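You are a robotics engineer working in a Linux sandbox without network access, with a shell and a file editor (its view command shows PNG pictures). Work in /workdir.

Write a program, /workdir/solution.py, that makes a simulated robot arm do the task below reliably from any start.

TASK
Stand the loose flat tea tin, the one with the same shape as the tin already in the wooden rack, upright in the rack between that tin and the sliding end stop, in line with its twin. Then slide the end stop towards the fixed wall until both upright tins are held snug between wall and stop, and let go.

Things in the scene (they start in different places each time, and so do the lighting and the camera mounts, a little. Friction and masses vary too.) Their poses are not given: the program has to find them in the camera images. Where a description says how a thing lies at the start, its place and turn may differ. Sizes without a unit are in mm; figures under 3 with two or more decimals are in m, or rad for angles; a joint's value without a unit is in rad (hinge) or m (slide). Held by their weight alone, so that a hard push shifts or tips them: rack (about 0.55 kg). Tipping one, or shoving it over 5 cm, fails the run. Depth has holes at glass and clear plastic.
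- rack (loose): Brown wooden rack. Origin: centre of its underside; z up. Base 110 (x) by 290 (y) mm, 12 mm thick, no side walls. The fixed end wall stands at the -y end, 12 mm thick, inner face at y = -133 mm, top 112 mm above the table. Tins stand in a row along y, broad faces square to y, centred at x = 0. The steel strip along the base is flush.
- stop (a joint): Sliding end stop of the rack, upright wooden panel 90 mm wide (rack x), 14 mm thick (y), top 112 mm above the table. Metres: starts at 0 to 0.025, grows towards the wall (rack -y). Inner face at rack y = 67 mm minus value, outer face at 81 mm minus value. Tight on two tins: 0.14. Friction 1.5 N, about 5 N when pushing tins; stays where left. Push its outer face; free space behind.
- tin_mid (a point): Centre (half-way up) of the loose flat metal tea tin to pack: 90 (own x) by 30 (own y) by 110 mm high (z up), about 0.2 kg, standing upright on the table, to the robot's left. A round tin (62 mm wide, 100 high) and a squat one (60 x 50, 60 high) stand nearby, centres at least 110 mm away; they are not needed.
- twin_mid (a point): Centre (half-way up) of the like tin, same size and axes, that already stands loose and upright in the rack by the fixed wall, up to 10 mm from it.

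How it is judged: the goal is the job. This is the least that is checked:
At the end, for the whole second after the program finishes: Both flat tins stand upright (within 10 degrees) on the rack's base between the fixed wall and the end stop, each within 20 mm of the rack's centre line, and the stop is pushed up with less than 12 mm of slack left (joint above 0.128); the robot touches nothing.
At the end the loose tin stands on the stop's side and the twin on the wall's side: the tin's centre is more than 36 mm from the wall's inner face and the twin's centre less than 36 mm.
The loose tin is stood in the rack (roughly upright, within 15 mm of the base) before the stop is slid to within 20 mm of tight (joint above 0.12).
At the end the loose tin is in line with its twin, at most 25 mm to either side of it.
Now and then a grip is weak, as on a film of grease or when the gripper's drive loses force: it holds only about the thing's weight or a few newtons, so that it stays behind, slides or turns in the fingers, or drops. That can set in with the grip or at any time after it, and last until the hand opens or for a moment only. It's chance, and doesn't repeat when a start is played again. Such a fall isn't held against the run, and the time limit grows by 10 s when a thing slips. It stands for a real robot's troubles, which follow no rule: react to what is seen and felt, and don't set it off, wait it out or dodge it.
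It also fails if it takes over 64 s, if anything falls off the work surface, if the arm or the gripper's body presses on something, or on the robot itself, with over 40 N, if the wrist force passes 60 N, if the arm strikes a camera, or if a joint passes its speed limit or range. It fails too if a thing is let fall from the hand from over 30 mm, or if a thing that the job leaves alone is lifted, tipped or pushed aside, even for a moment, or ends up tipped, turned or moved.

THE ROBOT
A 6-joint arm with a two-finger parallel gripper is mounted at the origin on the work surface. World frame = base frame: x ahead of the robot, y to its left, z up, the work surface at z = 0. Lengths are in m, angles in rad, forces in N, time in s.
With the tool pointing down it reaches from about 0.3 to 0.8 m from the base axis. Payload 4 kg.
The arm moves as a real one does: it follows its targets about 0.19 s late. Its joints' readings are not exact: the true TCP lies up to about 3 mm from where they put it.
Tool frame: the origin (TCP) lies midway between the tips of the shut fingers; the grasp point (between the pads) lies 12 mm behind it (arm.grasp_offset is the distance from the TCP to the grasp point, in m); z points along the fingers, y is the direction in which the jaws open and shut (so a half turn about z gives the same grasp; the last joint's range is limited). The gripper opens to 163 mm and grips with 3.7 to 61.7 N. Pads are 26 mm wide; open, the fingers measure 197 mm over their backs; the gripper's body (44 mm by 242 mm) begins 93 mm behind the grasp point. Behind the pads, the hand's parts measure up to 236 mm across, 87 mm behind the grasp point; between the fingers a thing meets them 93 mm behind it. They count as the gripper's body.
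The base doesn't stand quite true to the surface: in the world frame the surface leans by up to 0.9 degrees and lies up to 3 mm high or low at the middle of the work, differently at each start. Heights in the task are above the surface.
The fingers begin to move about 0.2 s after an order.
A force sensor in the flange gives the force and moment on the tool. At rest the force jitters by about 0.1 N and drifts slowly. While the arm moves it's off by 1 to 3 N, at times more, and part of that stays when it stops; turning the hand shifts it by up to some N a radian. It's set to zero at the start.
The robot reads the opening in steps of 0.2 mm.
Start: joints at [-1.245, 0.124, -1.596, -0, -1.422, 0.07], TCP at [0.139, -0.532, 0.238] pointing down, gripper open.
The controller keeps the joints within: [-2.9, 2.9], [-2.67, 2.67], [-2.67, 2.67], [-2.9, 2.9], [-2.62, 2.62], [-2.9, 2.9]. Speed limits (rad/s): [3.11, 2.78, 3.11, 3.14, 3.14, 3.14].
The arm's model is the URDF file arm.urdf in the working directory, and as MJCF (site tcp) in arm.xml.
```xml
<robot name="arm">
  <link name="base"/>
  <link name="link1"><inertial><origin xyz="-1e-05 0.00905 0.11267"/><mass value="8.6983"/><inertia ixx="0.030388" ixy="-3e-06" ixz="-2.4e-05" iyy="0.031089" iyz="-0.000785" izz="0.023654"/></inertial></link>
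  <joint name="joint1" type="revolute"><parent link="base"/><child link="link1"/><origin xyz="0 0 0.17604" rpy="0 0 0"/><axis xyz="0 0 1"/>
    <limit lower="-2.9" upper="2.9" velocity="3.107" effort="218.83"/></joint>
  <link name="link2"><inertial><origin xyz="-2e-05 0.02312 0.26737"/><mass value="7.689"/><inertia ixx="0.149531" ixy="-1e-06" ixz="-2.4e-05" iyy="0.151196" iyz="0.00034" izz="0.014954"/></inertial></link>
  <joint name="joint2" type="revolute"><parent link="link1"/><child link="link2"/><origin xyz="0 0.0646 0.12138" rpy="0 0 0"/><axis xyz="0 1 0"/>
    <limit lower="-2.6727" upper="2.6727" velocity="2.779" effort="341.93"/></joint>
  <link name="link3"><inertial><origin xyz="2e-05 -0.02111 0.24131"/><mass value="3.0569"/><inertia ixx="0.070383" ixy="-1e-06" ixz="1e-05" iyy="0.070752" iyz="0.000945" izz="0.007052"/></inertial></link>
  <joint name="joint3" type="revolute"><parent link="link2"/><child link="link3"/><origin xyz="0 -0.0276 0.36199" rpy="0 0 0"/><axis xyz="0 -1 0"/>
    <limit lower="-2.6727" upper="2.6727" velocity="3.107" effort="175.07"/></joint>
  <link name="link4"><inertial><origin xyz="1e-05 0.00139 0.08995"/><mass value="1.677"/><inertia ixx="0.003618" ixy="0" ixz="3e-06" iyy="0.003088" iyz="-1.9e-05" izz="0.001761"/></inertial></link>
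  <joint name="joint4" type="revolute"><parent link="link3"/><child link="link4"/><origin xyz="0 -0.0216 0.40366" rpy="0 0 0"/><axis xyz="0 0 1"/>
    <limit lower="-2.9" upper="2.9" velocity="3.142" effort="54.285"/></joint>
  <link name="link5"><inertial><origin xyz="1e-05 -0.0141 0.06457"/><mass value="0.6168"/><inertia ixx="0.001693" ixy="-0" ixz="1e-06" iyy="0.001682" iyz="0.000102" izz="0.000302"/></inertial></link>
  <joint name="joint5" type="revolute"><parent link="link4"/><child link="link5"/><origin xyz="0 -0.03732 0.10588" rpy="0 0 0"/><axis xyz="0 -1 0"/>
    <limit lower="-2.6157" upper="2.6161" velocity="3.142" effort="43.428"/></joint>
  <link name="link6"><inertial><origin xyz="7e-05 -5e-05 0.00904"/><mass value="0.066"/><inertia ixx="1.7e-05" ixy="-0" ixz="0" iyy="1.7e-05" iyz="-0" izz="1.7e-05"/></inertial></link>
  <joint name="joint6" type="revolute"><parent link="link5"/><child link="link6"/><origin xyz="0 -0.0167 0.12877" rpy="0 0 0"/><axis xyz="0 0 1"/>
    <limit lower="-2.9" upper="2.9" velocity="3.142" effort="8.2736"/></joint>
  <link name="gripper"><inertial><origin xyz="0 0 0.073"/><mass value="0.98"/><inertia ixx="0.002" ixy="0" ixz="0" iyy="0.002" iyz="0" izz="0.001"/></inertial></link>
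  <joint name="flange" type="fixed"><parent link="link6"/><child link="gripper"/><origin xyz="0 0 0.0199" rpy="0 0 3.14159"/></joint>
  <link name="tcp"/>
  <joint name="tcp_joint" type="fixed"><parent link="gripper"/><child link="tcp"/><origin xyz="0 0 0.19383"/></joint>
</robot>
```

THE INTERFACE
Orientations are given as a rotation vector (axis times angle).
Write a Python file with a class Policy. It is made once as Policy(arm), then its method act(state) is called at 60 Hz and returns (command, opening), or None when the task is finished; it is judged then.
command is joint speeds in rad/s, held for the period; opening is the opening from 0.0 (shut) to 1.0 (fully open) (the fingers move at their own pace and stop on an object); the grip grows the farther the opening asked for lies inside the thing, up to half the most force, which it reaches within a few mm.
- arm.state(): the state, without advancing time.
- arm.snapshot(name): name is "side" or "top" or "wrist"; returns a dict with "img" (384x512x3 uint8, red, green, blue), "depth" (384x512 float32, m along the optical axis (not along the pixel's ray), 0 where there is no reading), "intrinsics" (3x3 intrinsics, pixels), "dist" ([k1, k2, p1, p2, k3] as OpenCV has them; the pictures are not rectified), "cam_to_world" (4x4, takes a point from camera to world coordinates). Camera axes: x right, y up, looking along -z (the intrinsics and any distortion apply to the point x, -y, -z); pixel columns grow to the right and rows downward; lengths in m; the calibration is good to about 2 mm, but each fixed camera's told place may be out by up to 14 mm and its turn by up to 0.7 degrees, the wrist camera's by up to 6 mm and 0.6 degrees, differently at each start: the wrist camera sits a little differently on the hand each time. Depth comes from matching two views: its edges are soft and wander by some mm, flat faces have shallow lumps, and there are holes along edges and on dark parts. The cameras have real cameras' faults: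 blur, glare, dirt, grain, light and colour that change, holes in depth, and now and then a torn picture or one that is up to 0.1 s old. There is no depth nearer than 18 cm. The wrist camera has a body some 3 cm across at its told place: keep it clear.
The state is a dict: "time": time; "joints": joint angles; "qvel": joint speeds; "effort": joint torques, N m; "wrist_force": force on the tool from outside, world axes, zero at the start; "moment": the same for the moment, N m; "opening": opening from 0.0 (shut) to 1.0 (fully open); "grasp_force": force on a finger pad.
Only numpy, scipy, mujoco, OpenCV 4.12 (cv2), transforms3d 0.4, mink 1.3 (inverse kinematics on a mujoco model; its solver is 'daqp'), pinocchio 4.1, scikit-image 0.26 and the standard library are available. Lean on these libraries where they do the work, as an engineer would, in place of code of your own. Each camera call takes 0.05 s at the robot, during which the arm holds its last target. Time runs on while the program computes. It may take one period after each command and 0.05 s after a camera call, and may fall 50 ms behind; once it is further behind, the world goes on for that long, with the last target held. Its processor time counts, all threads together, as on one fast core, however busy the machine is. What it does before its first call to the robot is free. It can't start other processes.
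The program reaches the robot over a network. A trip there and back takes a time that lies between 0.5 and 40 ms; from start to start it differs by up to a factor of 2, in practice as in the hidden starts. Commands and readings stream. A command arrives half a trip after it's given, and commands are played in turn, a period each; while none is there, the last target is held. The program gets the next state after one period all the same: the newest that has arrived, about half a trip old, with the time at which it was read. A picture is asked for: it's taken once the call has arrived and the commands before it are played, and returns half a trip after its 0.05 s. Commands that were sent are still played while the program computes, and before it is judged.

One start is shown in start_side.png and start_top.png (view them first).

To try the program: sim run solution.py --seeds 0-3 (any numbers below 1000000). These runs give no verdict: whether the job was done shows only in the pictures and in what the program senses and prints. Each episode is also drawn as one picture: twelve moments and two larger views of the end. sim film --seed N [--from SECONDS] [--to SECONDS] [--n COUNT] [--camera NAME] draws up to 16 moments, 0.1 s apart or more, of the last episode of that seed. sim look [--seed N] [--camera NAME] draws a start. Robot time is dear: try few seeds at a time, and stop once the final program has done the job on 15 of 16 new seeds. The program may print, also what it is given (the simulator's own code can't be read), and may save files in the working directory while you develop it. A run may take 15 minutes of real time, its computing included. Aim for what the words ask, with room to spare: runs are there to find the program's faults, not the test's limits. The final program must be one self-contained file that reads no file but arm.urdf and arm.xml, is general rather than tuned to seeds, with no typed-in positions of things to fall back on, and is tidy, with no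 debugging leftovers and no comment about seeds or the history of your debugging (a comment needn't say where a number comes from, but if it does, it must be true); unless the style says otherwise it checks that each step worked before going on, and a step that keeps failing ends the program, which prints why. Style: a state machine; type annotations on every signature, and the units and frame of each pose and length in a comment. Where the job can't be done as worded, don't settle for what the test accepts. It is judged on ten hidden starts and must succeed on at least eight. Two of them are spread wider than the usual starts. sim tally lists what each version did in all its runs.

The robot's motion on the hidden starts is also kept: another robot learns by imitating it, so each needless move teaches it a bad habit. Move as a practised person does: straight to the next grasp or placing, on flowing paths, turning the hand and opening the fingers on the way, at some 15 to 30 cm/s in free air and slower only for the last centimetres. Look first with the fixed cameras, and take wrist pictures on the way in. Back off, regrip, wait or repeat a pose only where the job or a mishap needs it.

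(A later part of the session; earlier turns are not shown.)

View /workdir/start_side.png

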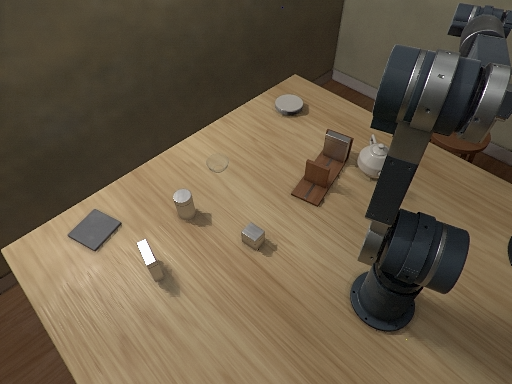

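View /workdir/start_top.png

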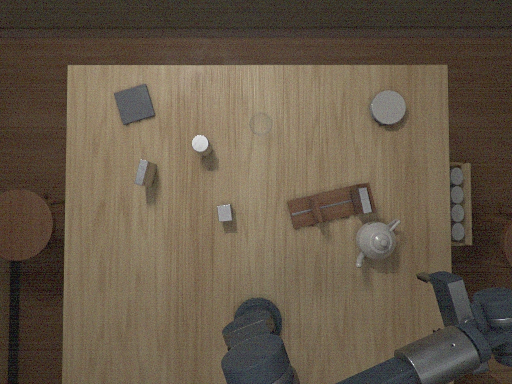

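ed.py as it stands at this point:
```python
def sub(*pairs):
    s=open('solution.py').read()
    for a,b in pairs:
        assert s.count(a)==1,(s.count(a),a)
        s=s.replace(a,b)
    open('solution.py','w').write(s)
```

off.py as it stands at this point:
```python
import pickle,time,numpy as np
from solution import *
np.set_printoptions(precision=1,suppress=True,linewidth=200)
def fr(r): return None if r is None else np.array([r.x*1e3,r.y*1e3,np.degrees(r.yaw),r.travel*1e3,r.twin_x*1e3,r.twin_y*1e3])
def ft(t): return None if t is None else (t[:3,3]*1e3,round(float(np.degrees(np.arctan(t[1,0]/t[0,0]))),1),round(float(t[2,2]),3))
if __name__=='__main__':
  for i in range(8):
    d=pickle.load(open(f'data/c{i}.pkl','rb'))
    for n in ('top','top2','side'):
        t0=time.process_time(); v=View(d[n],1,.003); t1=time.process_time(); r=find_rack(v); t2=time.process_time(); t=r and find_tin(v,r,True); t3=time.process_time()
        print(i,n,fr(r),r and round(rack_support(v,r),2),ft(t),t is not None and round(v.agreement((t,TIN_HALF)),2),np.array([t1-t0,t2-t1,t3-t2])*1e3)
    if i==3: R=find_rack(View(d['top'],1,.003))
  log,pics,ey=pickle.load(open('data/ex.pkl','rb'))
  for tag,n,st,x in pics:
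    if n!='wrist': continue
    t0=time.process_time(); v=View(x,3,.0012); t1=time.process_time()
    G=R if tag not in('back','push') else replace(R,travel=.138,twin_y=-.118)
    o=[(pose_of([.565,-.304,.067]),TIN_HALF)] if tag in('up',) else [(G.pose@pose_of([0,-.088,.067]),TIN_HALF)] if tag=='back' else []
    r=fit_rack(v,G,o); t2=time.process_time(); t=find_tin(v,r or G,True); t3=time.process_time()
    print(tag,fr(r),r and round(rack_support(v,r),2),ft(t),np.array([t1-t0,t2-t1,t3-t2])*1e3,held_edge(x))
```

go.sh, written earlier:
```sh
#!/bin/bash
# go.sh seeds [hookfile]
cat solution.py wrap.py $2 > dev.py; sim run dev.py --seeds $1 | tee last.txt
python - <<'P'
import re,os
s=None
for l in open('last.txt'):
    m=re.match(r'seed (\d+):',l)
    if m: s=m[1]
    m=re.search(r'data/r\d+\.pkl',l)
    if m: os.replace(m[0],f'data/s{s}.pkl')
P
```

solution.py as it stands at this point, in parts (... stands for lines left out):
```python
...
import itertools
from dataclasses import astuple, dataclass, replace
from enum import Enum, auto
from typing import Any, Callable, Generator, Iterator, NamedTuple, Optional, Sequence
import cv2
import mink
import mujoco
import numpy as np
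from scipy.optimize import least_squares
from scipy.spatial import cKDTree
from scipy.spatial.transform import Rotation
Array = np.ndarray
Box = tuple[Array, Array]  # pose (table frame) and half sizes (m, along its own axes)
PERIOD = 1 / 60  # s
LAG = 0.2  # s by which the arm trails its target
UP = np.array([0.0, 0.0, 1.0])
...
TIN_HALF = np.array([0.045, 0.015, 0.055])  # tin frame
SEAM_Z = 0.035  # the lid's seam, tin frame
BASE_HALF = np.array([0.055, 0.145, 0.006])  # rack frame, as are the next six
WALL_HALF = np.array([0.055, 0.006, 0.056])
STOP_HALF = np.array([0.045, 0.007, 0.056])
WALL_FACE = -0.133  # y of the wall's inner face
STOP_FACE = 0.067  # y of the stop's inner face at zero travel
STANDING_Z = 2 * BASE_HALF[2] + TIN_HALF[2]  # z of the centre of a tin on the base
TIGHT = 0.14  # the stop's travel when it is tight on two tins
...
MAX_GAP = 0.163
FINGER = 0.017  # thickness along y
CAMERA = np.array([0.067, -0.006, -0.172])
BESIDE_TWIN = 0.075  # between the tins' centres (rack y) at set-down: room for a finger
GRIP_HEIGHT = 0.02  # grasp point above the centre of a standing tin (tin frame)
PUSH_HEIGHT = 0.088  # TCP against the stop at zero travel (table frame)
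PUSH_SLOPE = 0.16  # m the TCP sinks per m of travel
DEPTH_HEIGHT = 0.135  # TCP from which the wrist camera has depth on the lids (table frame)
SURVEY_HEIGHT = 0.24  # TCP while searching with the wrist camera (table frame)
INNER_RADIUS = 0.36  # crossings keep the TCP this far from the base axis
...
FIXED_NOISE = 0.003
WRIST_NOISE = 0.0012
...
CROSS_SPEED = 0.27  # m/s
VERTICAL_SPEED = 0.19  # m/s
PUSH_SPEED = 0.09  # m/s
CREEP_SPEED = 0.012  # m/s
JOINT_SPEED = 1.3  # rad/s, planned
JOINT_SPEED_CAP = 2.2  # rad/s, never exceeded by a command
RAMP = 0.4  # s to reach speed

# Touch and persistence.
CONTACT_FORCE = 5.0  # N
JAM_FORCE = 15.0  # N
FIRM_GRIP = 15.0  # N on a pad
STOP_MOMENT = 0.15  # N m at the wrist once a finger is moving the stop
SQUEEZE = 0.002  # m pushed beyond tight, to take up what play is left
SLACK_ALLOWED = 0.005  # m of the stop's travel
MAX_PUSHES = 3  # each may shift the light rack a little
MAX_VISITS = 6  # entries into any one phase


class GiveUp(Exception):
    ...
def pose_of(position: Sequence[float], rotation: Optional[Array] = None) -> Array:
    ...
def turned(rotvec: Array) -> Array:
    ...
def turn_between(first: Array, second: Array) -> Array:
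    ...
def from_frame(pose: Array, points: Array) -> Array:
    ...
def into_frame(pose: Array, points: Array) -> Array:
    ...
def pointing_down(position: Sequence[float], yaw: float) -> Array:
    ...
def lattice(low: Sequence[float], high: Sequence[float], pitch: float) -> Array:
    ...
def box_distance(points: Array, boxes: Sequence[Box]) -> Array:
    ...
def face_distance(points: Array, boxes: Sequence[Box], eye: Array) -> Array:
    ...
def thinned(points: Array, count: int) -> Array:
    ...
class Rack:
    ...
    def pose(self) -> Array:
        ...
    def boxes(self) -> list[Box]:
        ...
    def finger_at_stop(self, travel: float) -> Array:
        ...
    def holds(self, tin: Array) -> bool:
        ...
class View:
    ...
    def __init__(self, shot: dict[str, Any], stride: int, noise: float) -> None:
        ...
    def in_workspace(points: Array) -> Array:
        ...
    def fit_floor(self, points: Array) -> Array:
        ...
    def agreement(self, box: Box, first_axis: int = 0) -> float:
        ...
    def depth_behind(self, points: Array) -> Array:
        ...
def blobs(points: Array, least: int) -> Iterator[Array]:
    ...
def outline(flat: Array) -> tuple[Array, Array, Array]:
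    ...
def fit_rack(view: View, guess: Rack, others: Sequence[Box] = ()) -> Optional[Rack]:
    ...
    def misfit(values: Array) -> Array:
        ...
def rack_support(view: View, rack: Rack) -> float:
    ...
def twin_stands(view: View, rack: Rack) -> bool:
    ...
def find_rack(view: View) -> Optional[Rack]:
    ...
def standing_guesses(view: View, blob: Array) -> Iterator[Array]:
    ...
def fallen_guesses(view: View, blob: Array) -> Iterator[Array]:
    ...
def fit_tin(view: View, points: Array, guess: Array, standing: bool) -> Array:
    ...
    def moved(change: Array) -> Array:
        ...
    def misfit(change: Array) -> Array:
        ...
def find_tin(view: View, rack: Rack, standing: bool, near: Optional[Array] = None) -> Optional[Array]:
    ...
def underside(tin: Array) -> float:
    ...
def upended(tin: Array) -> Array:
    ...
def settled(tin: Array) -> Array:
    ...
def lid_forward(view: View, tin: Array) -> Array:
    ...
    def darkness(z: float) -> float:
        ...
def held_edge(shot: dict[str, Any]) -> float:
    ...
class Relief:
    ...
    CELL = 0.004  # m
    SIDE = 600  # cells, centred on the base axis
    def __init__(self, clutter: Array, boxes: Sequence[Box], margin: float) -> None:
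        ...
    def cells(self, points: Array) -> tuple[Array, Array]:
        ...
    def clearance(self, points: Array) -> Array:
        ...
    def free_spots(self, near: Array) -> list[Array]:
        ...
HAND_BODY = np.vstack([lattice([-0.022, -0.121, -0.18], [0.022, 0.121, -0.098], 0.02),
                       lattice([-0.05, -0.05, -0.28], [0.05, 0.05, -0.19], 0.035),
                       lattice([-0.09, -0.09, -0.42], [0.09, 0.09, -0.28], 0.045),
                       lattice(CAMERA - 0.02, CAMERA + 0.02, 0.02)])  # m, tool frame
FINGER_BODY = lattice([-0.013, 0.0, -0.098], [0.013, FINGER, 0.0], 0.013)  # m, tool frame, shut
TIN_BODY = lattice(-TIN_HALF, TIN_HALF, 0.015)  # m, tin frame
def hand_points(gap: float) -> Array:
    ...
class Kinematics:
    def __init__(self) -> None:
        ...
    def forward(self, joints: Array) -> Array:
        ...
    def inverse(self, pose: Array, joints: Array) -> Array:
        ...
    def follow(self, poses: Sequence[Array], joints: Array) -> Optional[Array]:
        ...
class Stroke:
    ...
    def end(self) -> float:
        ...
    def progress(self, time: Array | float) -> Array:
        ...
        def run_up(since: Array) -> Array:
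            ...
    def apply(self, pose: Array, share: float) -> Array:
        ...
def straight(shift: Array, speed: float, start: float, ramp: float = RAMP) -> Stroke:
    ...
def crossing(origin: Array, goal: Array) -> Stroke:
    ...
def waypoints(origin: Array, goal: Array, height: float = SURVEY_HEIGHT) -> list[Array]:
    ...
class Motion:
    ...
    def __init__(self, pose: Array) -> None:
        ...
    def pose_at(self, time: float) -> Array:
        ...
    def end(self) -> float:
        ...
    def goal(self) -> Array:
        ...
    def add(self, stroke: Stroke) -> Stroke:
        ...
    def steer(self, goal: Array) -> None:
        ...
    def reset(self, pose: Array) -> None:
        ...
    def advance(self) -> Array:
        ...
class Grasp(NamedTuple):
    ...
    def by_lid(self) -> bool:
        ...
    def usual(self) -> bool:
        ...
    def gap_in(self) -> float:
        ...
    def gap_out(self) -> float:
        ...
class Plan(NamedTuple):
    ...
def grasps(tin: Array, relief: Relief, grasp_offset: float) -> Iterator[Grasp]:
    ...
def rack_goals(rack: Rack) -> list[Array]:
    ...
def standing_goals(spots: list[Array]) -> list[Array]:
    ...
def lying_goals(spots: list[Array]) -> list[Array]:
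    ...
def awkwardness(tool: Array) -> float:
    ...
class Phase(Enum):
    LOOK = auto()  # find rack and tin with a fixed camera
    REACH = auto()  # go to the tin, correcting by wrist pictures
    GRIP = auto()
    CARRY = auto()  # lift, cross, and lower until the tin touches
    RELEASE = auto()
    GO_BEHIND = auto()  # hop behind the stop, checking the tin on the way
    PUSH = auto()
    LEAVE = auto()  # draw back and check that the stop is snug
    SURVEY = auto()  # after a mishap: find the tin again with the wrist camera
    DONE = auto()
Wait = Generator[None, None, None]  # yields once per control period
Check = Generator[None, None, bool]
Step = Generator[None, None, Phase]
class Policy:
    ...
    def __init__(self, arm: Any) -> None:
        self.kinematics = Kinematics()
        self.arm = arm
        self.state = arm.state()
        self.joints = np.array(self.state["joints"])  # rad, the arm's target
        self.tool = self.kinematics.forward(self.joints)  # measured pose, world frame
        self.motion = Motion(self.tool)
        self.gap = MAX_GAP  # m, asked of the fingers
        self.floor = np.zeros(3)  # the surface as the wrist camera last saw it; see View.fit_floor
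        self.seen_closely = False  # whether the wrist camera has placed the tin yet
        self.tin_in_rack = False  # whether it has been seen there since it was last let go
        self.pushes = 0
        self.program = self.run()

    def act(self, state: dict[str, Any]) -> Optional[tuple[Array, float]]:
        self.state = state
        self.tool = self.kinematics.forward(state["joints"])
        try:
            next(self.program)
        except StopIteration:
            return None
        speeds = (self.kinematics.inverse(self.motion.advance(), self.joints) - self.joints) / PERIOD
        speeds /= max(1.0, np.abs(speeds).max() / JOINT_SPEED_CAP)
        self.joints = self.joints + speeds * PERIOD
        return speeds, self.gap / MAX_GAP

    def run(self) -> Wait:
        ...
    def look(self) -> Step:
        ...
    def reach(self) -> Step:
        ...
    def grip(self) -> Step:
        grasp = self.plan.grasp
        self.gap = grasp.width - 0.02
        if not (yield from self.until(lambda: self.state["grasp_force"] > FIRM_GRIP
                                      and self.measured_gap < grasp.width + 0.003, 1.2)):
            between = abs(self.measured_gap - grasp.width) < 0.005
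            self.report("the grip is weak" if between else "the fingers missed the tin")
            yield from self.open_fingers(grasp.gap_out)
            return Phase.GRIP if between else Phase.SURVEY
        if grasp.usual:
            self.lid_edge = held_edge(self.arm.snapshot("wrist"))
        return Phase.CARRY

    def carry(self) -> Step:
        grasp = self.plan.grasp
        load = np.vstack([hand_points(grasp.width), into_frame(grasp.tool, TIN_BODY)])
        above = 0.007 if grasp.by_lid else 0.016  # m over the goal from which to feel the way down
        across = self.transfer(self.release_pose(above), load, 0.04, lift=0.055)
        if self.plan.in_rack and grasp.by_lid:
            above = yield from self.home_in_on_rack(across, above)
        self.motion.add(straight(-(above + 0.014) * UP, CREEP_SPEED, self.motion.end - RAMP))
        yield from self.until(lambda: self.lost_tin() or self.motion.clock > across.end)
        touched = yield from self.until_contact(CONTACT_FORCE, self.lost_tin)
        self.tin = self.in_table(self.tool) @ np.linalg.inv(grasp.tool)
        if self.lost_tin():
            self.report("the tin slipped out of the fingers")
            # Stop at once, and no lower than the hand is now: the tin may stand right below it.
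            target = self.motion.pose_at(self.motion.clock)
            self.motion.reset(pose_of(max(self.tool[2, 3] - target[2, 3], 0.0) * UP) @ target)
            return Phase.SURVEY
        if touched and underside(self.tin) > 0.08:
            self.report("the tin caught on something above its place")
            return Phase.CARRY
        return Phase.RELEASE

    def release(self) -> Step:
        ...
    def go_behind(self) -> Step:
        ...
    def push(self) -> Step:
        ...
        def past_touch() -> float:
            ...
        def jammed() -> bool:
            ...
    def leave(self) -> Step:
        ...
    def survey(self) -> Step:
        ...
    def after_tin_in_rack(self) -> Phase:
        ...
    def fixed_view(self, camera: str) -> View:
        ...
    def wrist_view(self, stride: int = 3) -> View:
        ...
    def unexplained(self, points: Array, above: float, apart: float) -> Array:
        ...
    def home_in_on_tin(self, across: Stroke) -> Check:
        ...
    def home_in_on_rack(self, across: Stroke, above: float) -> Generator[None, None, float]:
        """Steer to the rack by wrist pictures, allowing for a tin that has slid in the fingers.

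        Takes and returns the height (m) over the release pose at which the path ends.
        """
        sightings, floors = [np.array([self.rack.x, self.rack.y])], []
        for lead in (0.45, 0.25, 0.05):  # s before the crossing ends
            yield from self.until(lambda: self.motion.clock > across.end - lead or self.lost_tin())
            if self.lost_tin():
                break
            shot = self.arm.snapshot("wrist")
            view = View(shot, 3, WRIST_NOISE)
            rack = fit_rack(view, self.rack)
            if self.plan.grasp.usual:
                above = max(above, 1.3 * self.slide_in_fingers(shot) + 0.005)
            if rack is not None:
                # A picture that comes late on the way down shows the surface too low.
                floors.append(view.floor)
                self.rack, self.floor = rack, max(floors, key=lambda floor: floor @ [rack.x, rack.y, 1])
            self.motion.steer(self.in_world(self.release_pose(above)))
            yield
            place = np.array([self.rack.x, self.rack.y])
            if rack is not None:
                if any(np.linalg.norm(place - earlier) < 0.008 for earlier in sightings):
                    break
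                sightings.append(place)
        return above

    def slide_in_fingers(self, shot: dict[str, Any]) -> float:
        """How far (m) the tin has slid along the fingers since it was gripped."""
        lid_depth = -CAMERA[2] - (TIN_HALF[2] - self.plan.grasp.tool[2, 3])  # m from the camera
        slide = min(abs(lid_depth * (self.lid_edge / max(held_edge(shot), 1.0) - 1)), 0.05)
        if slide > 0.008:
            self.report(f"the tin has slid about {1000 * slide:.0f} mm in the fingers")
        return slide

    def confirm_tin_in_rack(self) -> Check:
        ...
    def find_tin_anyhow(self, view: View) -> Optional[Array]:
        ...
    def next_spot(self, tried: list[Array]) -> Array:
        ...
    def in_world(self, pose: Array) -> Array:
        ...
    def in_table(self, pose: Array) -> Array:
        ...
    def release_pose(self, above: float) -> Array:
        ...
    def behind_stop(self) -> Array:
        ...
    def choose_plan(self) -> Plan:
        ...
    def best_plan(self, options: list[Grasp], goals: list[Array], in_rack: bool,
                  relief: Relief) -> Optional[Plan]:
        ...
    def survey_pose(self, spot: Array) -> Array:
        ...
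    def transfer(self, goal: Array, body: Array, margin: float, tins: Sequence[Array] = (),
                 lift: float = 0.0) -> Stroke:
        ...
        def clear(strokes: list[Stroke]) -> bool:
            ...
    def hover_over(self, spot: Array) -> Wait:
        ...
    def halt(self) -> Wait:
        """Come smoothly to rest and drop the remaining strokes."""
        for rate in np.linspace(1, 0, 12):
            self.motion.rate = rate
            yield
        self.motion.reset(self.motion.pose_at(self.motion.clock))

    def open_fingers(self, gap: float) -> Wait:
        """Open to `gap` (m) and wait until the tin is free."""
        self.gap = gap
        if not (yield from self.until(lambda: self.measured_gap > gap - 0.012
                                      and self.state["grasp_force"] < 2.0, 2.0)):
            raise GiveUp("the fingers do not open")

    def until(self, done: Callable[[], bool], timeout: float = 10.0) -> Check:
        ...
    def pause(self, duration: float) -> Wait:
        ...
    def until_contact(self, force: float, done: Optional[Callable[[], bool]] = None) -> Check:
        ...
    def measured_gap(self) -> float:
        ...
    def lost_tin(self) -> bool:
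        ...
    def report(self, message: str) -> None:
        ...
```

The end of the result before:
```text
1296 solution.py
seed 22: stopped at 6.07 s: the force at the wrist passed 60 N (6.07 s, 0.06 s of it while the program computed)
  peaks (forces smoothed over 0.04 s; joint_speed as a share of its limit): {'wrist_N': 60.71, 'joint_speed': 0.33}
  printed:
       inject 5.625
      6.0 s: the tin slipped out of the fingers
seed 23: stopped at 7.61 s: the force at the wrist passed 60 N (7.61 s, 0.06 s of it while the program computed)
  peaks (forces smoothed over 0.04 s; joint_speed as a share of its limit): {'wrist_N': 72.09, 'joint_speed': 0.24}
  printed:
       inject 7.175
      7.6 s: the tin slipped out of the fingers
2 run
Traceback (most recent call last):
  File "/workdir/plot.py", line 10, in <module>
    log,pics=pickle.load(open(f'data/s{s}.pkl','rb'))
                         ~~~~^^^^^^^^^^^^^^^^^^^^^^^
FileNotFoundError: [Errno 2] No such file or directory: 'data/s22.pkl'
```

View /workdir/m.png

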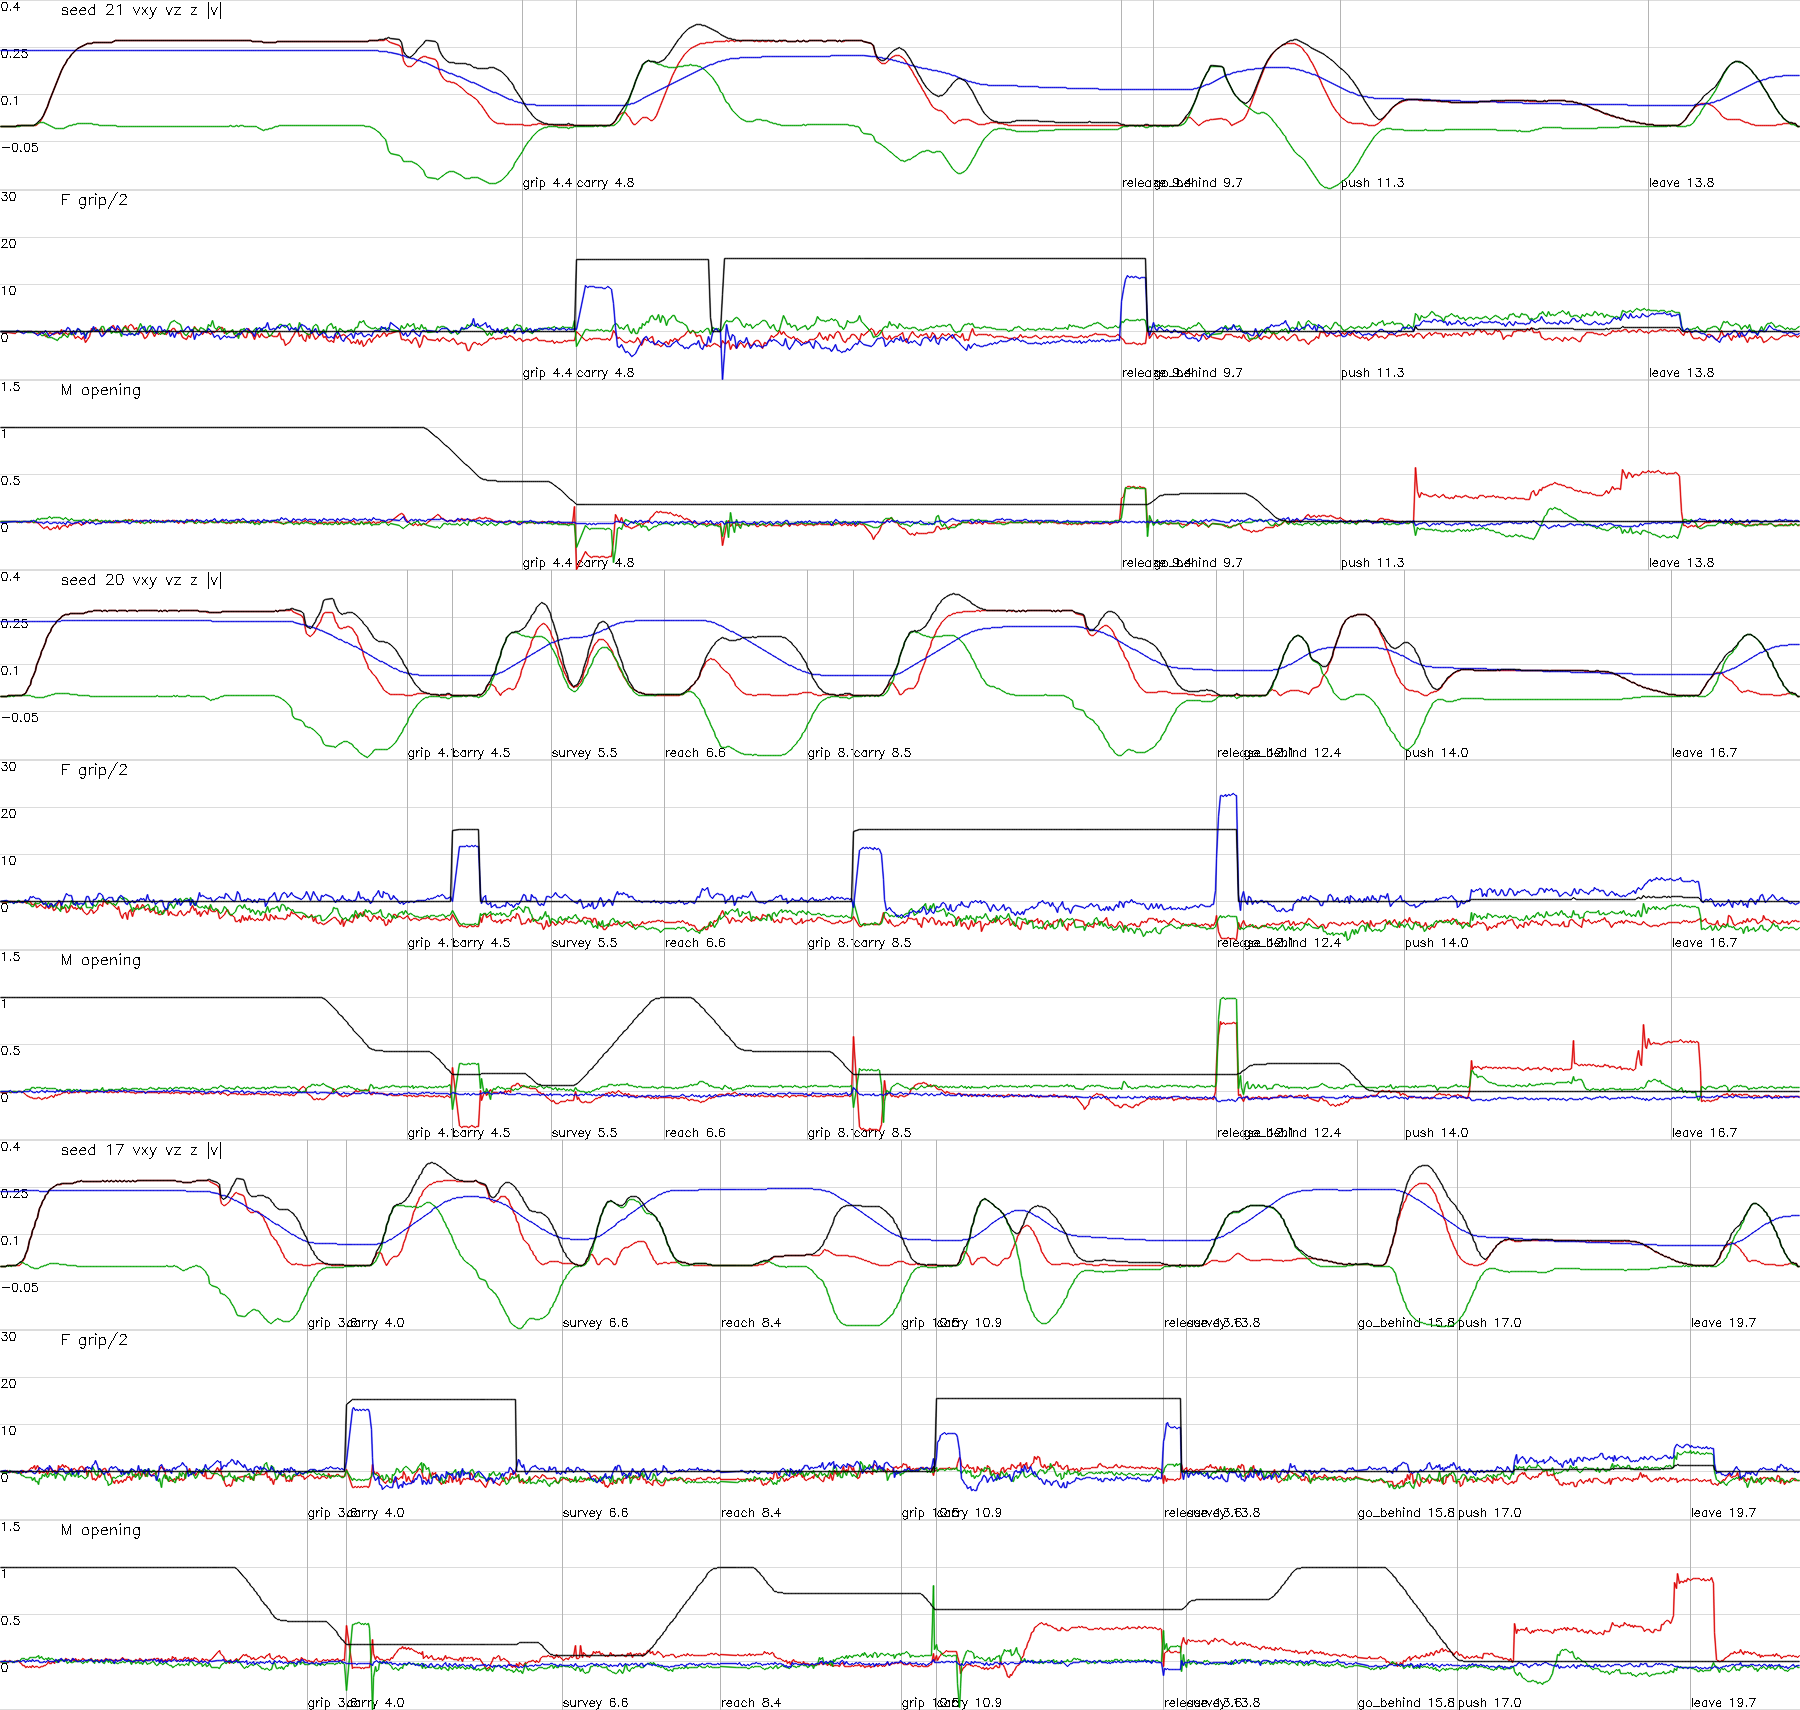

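```bash
cd /workdir; python - <<'E'
from ed import sub
s=open('solution.py').read()
a=s.index('        self.motion.add(straight(-(above + 0.014)'); b=s.index('        if touched and underside')
sub((s[a:b],'''        self.motion.add(straight(-(above + FEEL_BEYOND) * UP, CREEP_SPEED, self.motion.end - RAMP))
        yield from self.until(lambda: self.lost_tin() or self.motion.clock > across.end)
        touched = yield from self.until_contact(CONTACT_FORCE, lambda: self.lost_tin() or self.slackened)
        if self.slackened and not touched and not self.lost_tin():
            self.report("the grip has slackened; lowering the tin gently")
            self.stop_sinking()
            height = self.in_table(self.motion.goal)[2, 3] - self.release_pose(0.0)[2, 3]  # m
            above = min(height, MAX_SLIDE + 0.015)
            self.motion.steer(self.in_world(self.release_pose(above)))
            self.motion.add(straight(-(above + FEEL_BEYOND) * UP, 1.5 * CREEP_SPEED,
                                     self.motion.end - RAMP))
            touched = yield from self.until_contact(CONTACT_FORCE, self.lost_tin)
        self.tin = self.in_table(self.tool) @ np.linalg.inv(grasp.tool)
        if self.lost_tin():
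            self.report("the tin slipped out of the fingers")
            self.stop_sinking()
            return Phase.SURVEY
'''),
('''    def open_fingers(''','''    def stop_sinking(self) -> None:
        """Stop at once, and no lower than the hand is now: the tin may stand right below it."""
        target = self.motion.pose_at(self.motion.clock)
        self.motion.reset(pose_of(max(self.tool[2, 3] - target[2, 3], 0.0) * UP) @ target)

    def open_fingers('''),
('''        self.pushes = 0
''','''        self.slackened = False  # whether the pad force has dipped since the hold was last checked
        self.pushes = 0
'''),
('''        self.tool = self.kinematics.forward(state["joints"])
''','''        self.tool = self.kinematics.forward(state["joints"])
        self.slackened |= bool(state["grasp_force"] < FIRM_GRIP)
'''),
('''        if grasp.usual:
            self.lid_edge''','''        self.slackened = False
        if grasp.usual:
            self.lid_edge'''),
('''                above = max(above, 1.3 * self.slide_in_fingers(shot) + 0.005)
''','''                above = max(above, 1.3 * self.slide_in_fingers(shot) + 0.005)
                self.slackened = False
'''),
("max(held_edge(shot), 1.0) - 1)), 0.05)","max(held_edge(shot), 1.0) - 1)), MAX_SLIDE)"),
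("SQUEEZE = 0.002 ","FEEL_BEYOND = 0.014  # m below the expected touch-down to which the tin is lowered at most\nMAX_SLIDE = 0.05  # m the tin can slide along the fingers before it is out\nSQUEEZE = 0.002 "),
)
E
./go.sh 22-23 h4.py | grep -v drawn; python plot.py 22 23
```

```text
seed 22: ran (21.54 s, 0.21 s of it while the program computed)
  peaks (forces smoothed over 0.04 s; joint_speed as a share of its limit): {'wrist_N': 12.49, 'joint_speed': 0.42}
  printed:
       inject 5.5667
      5.8 s: the grip has slackened; lowering the tin gently
      6.0 s: the tin slipped out of the fingers
       survey tin [ 530. -231.   68.] z [ 0.04 -0.39  0.92] y [-0.1   0.91  0.39] travel 0.011 plan True [[-1.0, -0.0, -0.0], [0.0, -0.259, -0.966], [0.0, 0.005, 0.009]]
       survey tin [ 554. -204.   67.] z [-0. -0.  1.] y [-0.08  1.    0.  ] travel 0.011 plan True [[-1.0, -0.0, -0.0], [0.0, -0.259, -0.966], [0.0, 0.005, 0.009]]
     20.2 s: done: both tins stand in the rack, with 0.3 mm of slack
    data/r592520917.pkl look@0.0 reach@0.0 grip@3.4 carry@3.9 survey@6.0 reach@7.1 grip@9.2 carry@9.6 release@12.1 survey@12.3 go_behind@14.8 push@16.4 leave@18.9
seed 23: ran (23.98 s, 0.2 s of it while the program computed)
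  peaks (forces smoothed over 0.04 s; joint_speed as a share of its limit): {'wrist_N': 12.22, 'joint_speed': 0.41}
  printed:
       inject 7.1333
      7.3 s: the grip has slackened; lowering the tin gently
      7.5 s: the tin slipped out of the fingers
       survey tin [ 677. -235.   55.] z [-0.49 -0.08  0.87] y [0.86 0.15 0.49] travel 0.017 plan True [[1.0, 0.0, 0.0], [0.0, -0.259, -0.966], [0.0, 0.005, 0.009]]
       survey tin [ 613. -214.   67.] z [0. 0. 1.] y [-0.24 -0.97  0.  ] travel 0.018 plan True [[1.0, 0.0, 0.0], [0.0, -0.259, -0.966], [0.0, 0.005, 0.009]]
     22.6 s: done: both tins stand in the rack, with 0.0 mm of slack
    data/r593815337.pkl look@0.0 reach@0.0 grip@4.1 carry@4.6 survey@7.5 reach@9.0 grip@10.5 carry@10.9 release@14.8 survey@15.1 go_behind@17.2 push@19.0 leave@21.3
2 run
22 slow ticks [(0.0, 90), (5.3, 30), (7.1, 181), (14.8, 114), (20.1, 26)] median ms 0.0
23 slow ticks [(0.0, 89), (6.8, 29), (9.0, 152), (17.2, 134), (22.6, 24)] median ms 0.0
```

```bash
cd /workdir; md5sum solution.py; sim run solution.py --seeds 100-107 | tee f1.txt | grep -v drawn
cat > ends.py <<'E'
import sys,re,cv2,numpy as np
F=re.findall(r'seed (\d+) drawn, picture: (\S+)',open(sys.argv[1]).read()); W=[]
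for s,f in F:
    im=cv2.imread(f)[675:]; im=cv2.resize(im,None,fx=.72,fy=.72,interpolation=cv2.INTER_AREA); cv2.putText(im,s,(10,50),0,1,(255,255,255),2); W.append(im)
if len(W)%2: W.append(W[0]*0)
cv2.imwrite('m.png',np.vstack([np.hstack(W[i:i+2]) for i in range(0,len(W),2)]))
E
python ends.py f1.txt
```

View /workdir/m.png

```text
e128422e092bc3586c10139ccc9ec4ab  solution.py
seed 100: ran (15.18 s, 0.07 s of it while the program computed)
  peaks (forces smoothed over 0.04 s; joint_speed as a share of its limit): {'wrist_N': 26.64, 'joint_speed': 0.24}
  printed:
     13.9 s: done: both tins stand in the rack, with 0.0 mm of slack
seed 101: ran (15.72 s, 0.06 s of it while the program computed)
  peaks (forces smoothed over 0.04 s; joint_speed as a share of its limit): {'wrist_N': 19.57, 'joint_speed': 0.22}
  printed:
     14.4 s: done: both tins stand in the rack, with 0.0 mm of slack
seed 102: ran (15.38 s, 0.08 s of it while the program computed)
  peaks (forces smoothed over 0.04 s; joint_speed as a share of its limit): {'wrist_N': 32.68, 'joint_speed': 0.23}
  printed:
     14.1 s: done: both tins stand in the rack, with 0.2 mm of slack
seed 103: ran (14.63 s, 0.06 s of it while the program computed)
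  peaks (forces smoothed over 0.04 s; joint_speed as a share of its limit): {'wrist_N': 26.51, 'joint_speed': 0.24}
  printed:
     13.3 s: done: both tins stand in the rack, with 0.0 mm of slack
seed 104: ran (16.28 s, 0.07 s of it while the program computed)
  peaks (forces smoothed over 0.04 s; joint_speed as a share of its limit): {'wrist_N': 17.72, 'joint_speed': 0.24}
  printed:
     15.0 s: done: both tins stand in the rack, with 0.0 mm of slack
seed 105: ran (14.27 s, 0.07 s of it while the program computed)
  peaks (forces smoothed over 0.04 s; joint_speed as a share of its limit): {'wrist_N': 21.69, 'joint_speed': 0.26}
  printed:
     13.0 s: done: both tins stand in the rack, with 0.0 mm of slack
seed 106: ran (15.28 s, 0.09 s of it while the program computed)
  peaks (forces smoothed over 0.04 s; joint_speed as a share of its limit): {'wrist_N': 20.9, 'joint_speed': 0.23}
  printed:
     14.0 s: done: both tins stand in the rack, with 0.4 mm of slack
seed 107: ran (14.32 s, 0.06 s of it while the program computed)
  peaks (forces smoothed over 0.04 s; joint_speed as a share of its limit): {'wrist_N': 22.14, 'joint_speed': 0.4}
  printed:
     13.0 s: done: both tins stand in the rack, with 0.2 mm of slack
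8 run
```

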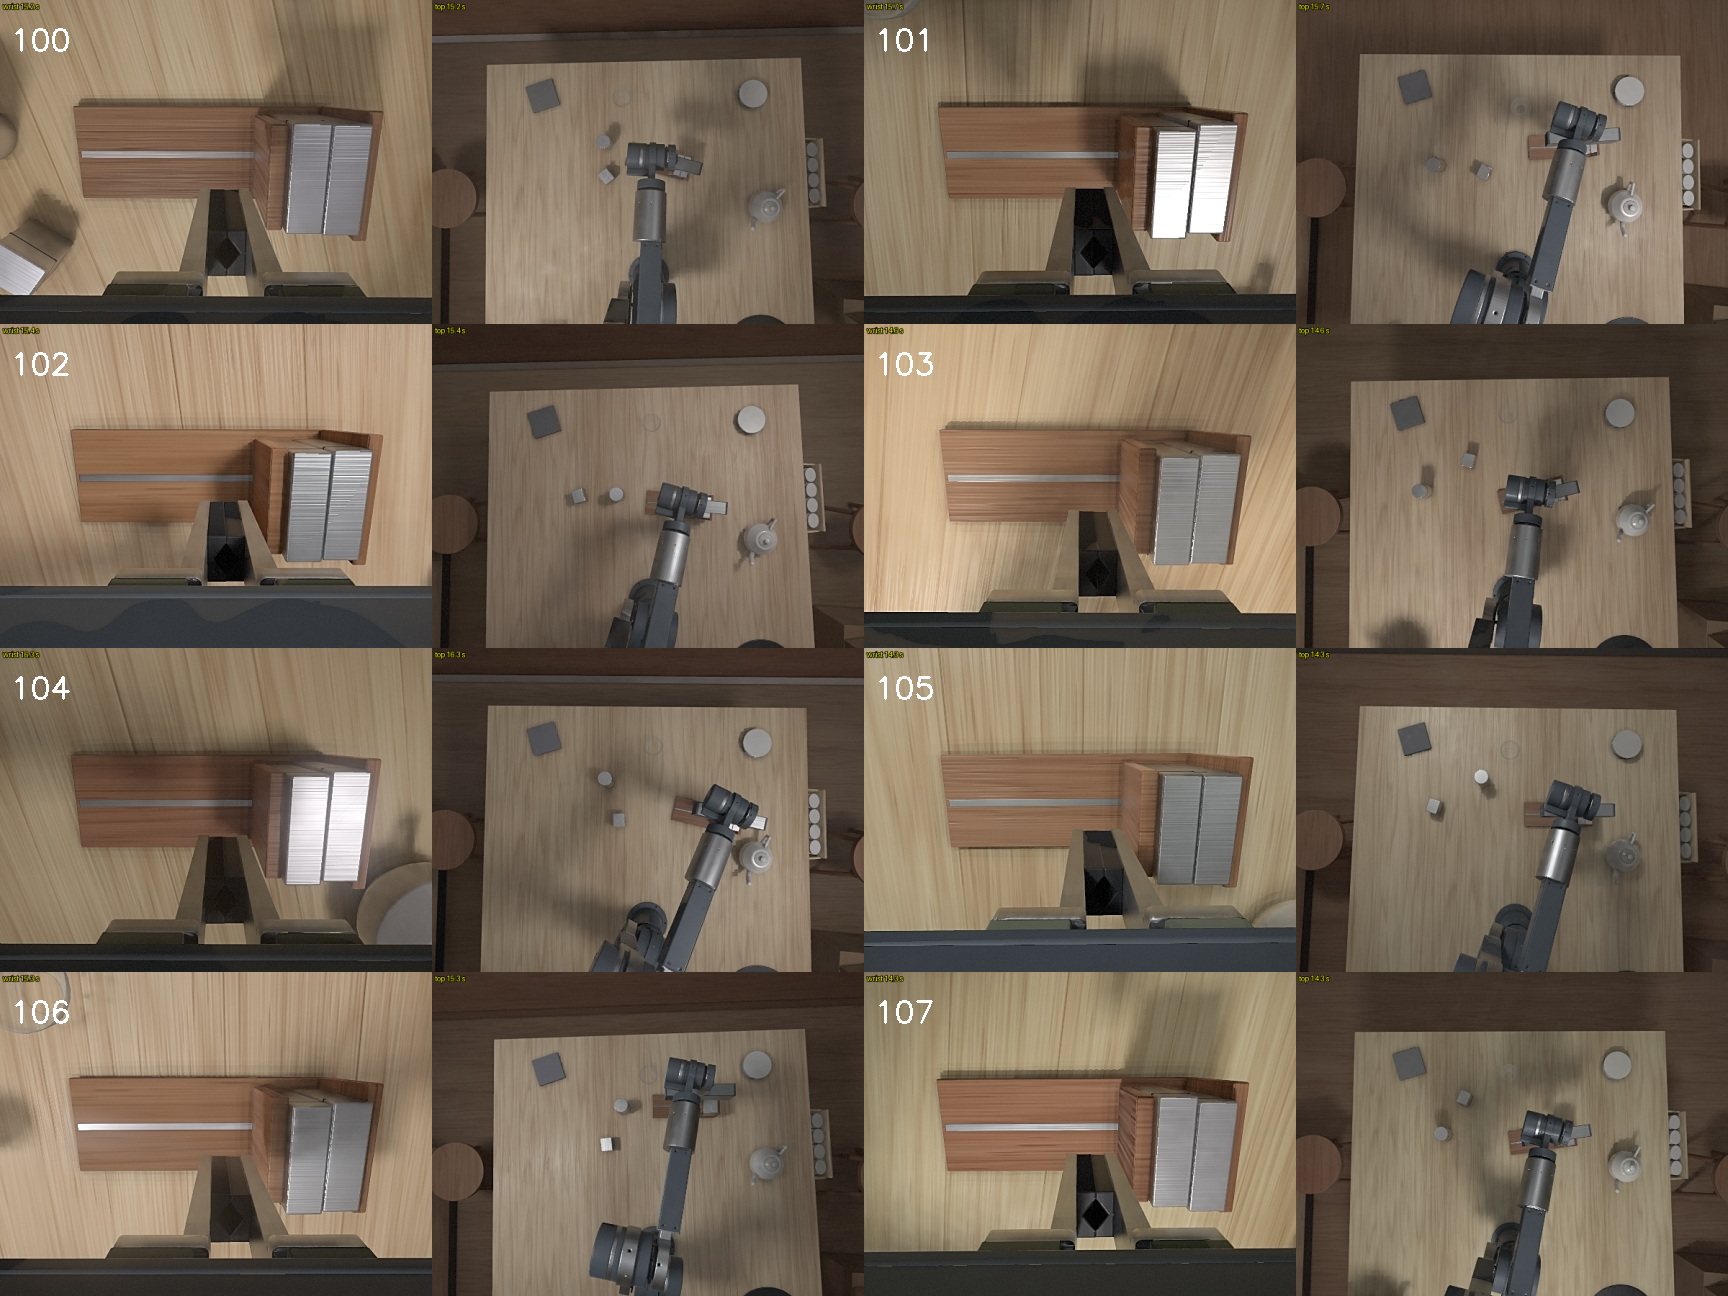

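```bash
cd /workdir; sim run solution.py --seeds 108-115 | tee f2.txt | grep -v drawn; python ends.py f2.txt; md5sum solution.py; sim tally
```

View /workdir/m.png

```text
seed 108: ran (14.3 s, 0.09 s of it while the program computed)
  peaks (forces smoothed over 0.04 s; joint_speed as a share of its limit): {'wrist_N': 24.9, 'joint_speed': 0.22}
  printed:
     13.0 s: done: both tins stand in the rack, with 0.2 mm of slack
seed 109: ran (15.94 s, 0.05 s of it while the program computed)
  peaks (forces smoothed over 0.04 s; joint_speed as a share of its limit): {'wrist_N': 25.91, 'joint_speed': 0.24}
  printed:
     14.6 s: done: both tins stand in the rack, with 0.1 mm of slack
seed 110: ran (15.67 s, 0.05 s of it while the program computed)
  peaks (forces smoothed over 0.04 s; joint_speed as a share of its limit): {'wrist_N': 19.26, 'joint_speed': 0.24}
  printed:
     14.4 s: done: both tins stand in the rack, with 0.3 mm of slack
seed 111: ran (14.91 s, 0.07 s of it while the program computed)
  peaks (forces smoothed over 0.04 s; joint_speed as a share of its limit): {'wrist_N': 14.55, 'joint_speed': 0.29}
  printed:
     13.6 s: done: both tins stand in the rack, with 0.0 mm of slack
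seed 112: ran (14.3 s)
  peaks (forces smoothed over 0.04 s; joint_speed as a share of its limit): {'wrist_N': 15.27, 'joint_speed': 0.21}
  printed:
     13.0 s: done: both tins stand in the rack, with 0.0 mm of slack
seed 113: ran (15.73 s)
  peaks (forces smoothed over 0.04 s; joint_speed as a share of its limit): {'wrist_N': 23.39, 'joint_speed': 0.23}
  printed:
     14.4 s: done: both tins stand in the rack, with 0.0 mm of slack
seed 114: ran (15.34 s)
  peaks (forces smoothed over 0.04 s; joint_speed as a share of its limit): {'wrist_N': 22.01, 'joint_speed': 0.24}
  printed:
     14.0 s: done: both tins stand in the rack, with 0.0 mm of slack
seed 115: ran (15.02 s)
  peaks (forces smoothed over 0.04 s; joint_speed as a share of its limit): {'wrist_N': 19.4, 'joint_speed': 0.25}
  printed:
     13.7 s: done: both tins stand in the rack, with 0.6 mm of slack
8 run
e128422e092bc3586c10139ccc9ec4ab  solution.py
versions 1-4: 14 runs
version 5, dev.py: 8 runs, on seeds 4-11; peak wrist force 34 N, highest fall 0 mm, largest shift of a thing to be left alone 0 mm
version 6, dev.py: 2 runs, on seeds 12-13; peak wrist force 9 N, highest fall 96 mm, largest shift of a thing to be left alone 0 mm
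version 7, dev.py: 4 runs, on seeds 12-15; peak wrist force 18 N, highest fall 109 mm, largest shift of a thing to be left alone 32 mm
version 8, dev.py: 4 runs, on seeds 16-19; peak wrist force 28 N, highest fall 116 mm, largest shift of a thing to be left alone 0 mm
version 9, dev.py: 2 runs, on seeds 16-17; peak wrist force 15 N, highest fall 83 mm, largest shift of a thing to be left alone 0 mm
version 10, dev.py: 1 runs, on seeds 12; peak wrist force 27 N, highest fall 90 mm, largest shift of a thing to be left alone 0 mm
version 11, dev.py: 1 runs, on seeds 20; peak wrist force 22 N, highest fall 0 mm, largest shift of a thing to be left alone 0 mm
version 12, dev.py: 1 runs, on seeds 21; peak wrist force 11 N, highest fall 10 mm, largest shift of a thing to be left alone 0 mm
version 13, dev.py: 2 runs, on seeds 5,7; peak wrist force 28 N, highest fall 0 mm, largest shift of a thing to be left alone 0 mm
version 14, dev.py: 2 runs, on seeds 22-23; peak wrist force 72 N, highest fall 72 mm, largest shift of a thing to be left alone 0 mm
version 15, dev.py: 2 runs, on seeds 22-23; peak wrist force 12 N, highest fall 55 mm, largest shift of a thing to be left alone 0 mm
version 16, solution.py as it stands: 16 runs, on seeds 100-115; peak wrist force 33 N, highest fall 0 mm, largest shift of a thing to be left alone 0 mm
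```

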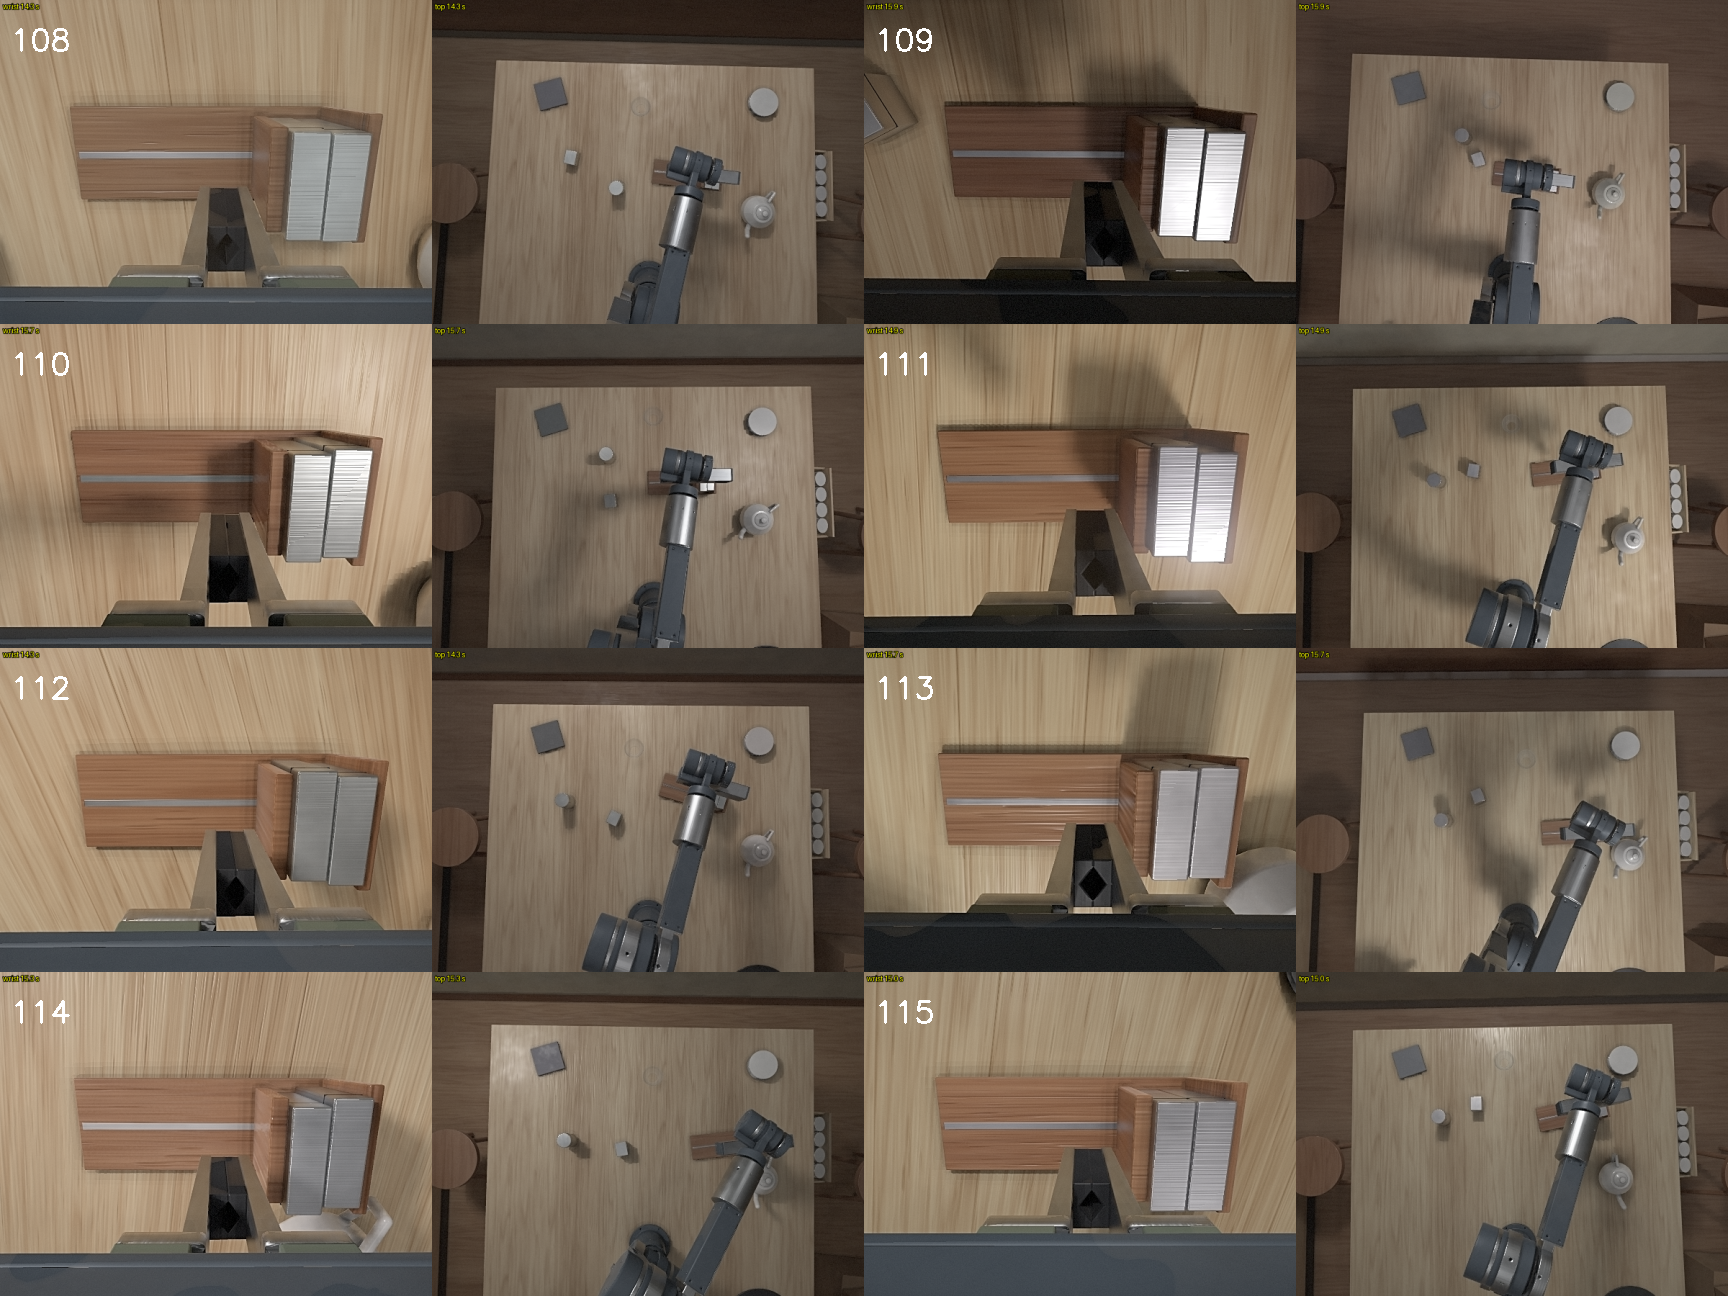

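```bash
cd /workdir; python - <<'E'
from off import *
for sd in (13,14,15):
    log,pics=pickle.load(open(f'data/s{sd}.pkl','rb'))
    for ph,n,st,x,r,t in pics:
        if ph in('look','reach','survey') and n!='side':
            v=View(x,1 if n=='top' else 2,.003 if n=='top' else .0012); o=[]
            for name,z in(('round',.1),('squat',.06)):
                for b in blobs(v.points[abs(v.points[:,2]-z)<.004],80):
                    c,s,_=outline(b[:,:2])
                    if .04<s[1] and s[0]<.068 and c[1]>-.05: o.append((name,(c*1e3).round()))
            print(sd,ph,n,'%.1f'%st['time'],o)
E
mkdir -p dev && mv cap.py ex.py per.py viz.py an.py an2.py off.py dbg.py ed.py wrap.py go.sh plot.py pics.py d9.py sv.py tp.py reg.py pu.py ends.py h*.py dev.py *.txt m.png m2.png data dev/; rm -rf __pycache__; ls; md5sum solution.py; grep -n -i -E "seed|debug|todo|pickle|open\(" solution.py
```

```text
13 look top 0.0 [('round', array([537., 359.])), ('squat', array([670., 187.]))]
13 reach wrist 2.7 []
13 reach wrist 3.0 []
13 survey wrist 8.1 []
13 survey wrist 9.3 [('squat', array([659., 169.]))]
13 survey wrist 17.2 []
14 look top 0.0 [('round', array([486., 170.])), ('squat', array([647., 163.]))]
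14 reach wrist 3.6 [('round', array([487., 160.]))]
14 reach wrist 4.0 [('round', array([487., 163.]))]
14 survey wrist 8.0 [('round', array([483., 129.])), ('squat', array([641., 152.]))]
14 survey wrist 17.1 []
15 look top 0.0 [('round', array([530., 340.])), ('squat', array([633., 190.]))]
15 reach wrist 3.0 []
15 reach wrist 3.4 [('round', array([532., 338.]))]
15 survey wrist 7.4 [('squat', array([634., 186.]))]
15 survey wrist 17.1 []
arm.urdf
arm.xml
dev
pics
solution.py
start_side.png
start_top.png
e128422e092bc3586c10139ccc9ec4ab  solution.py
```

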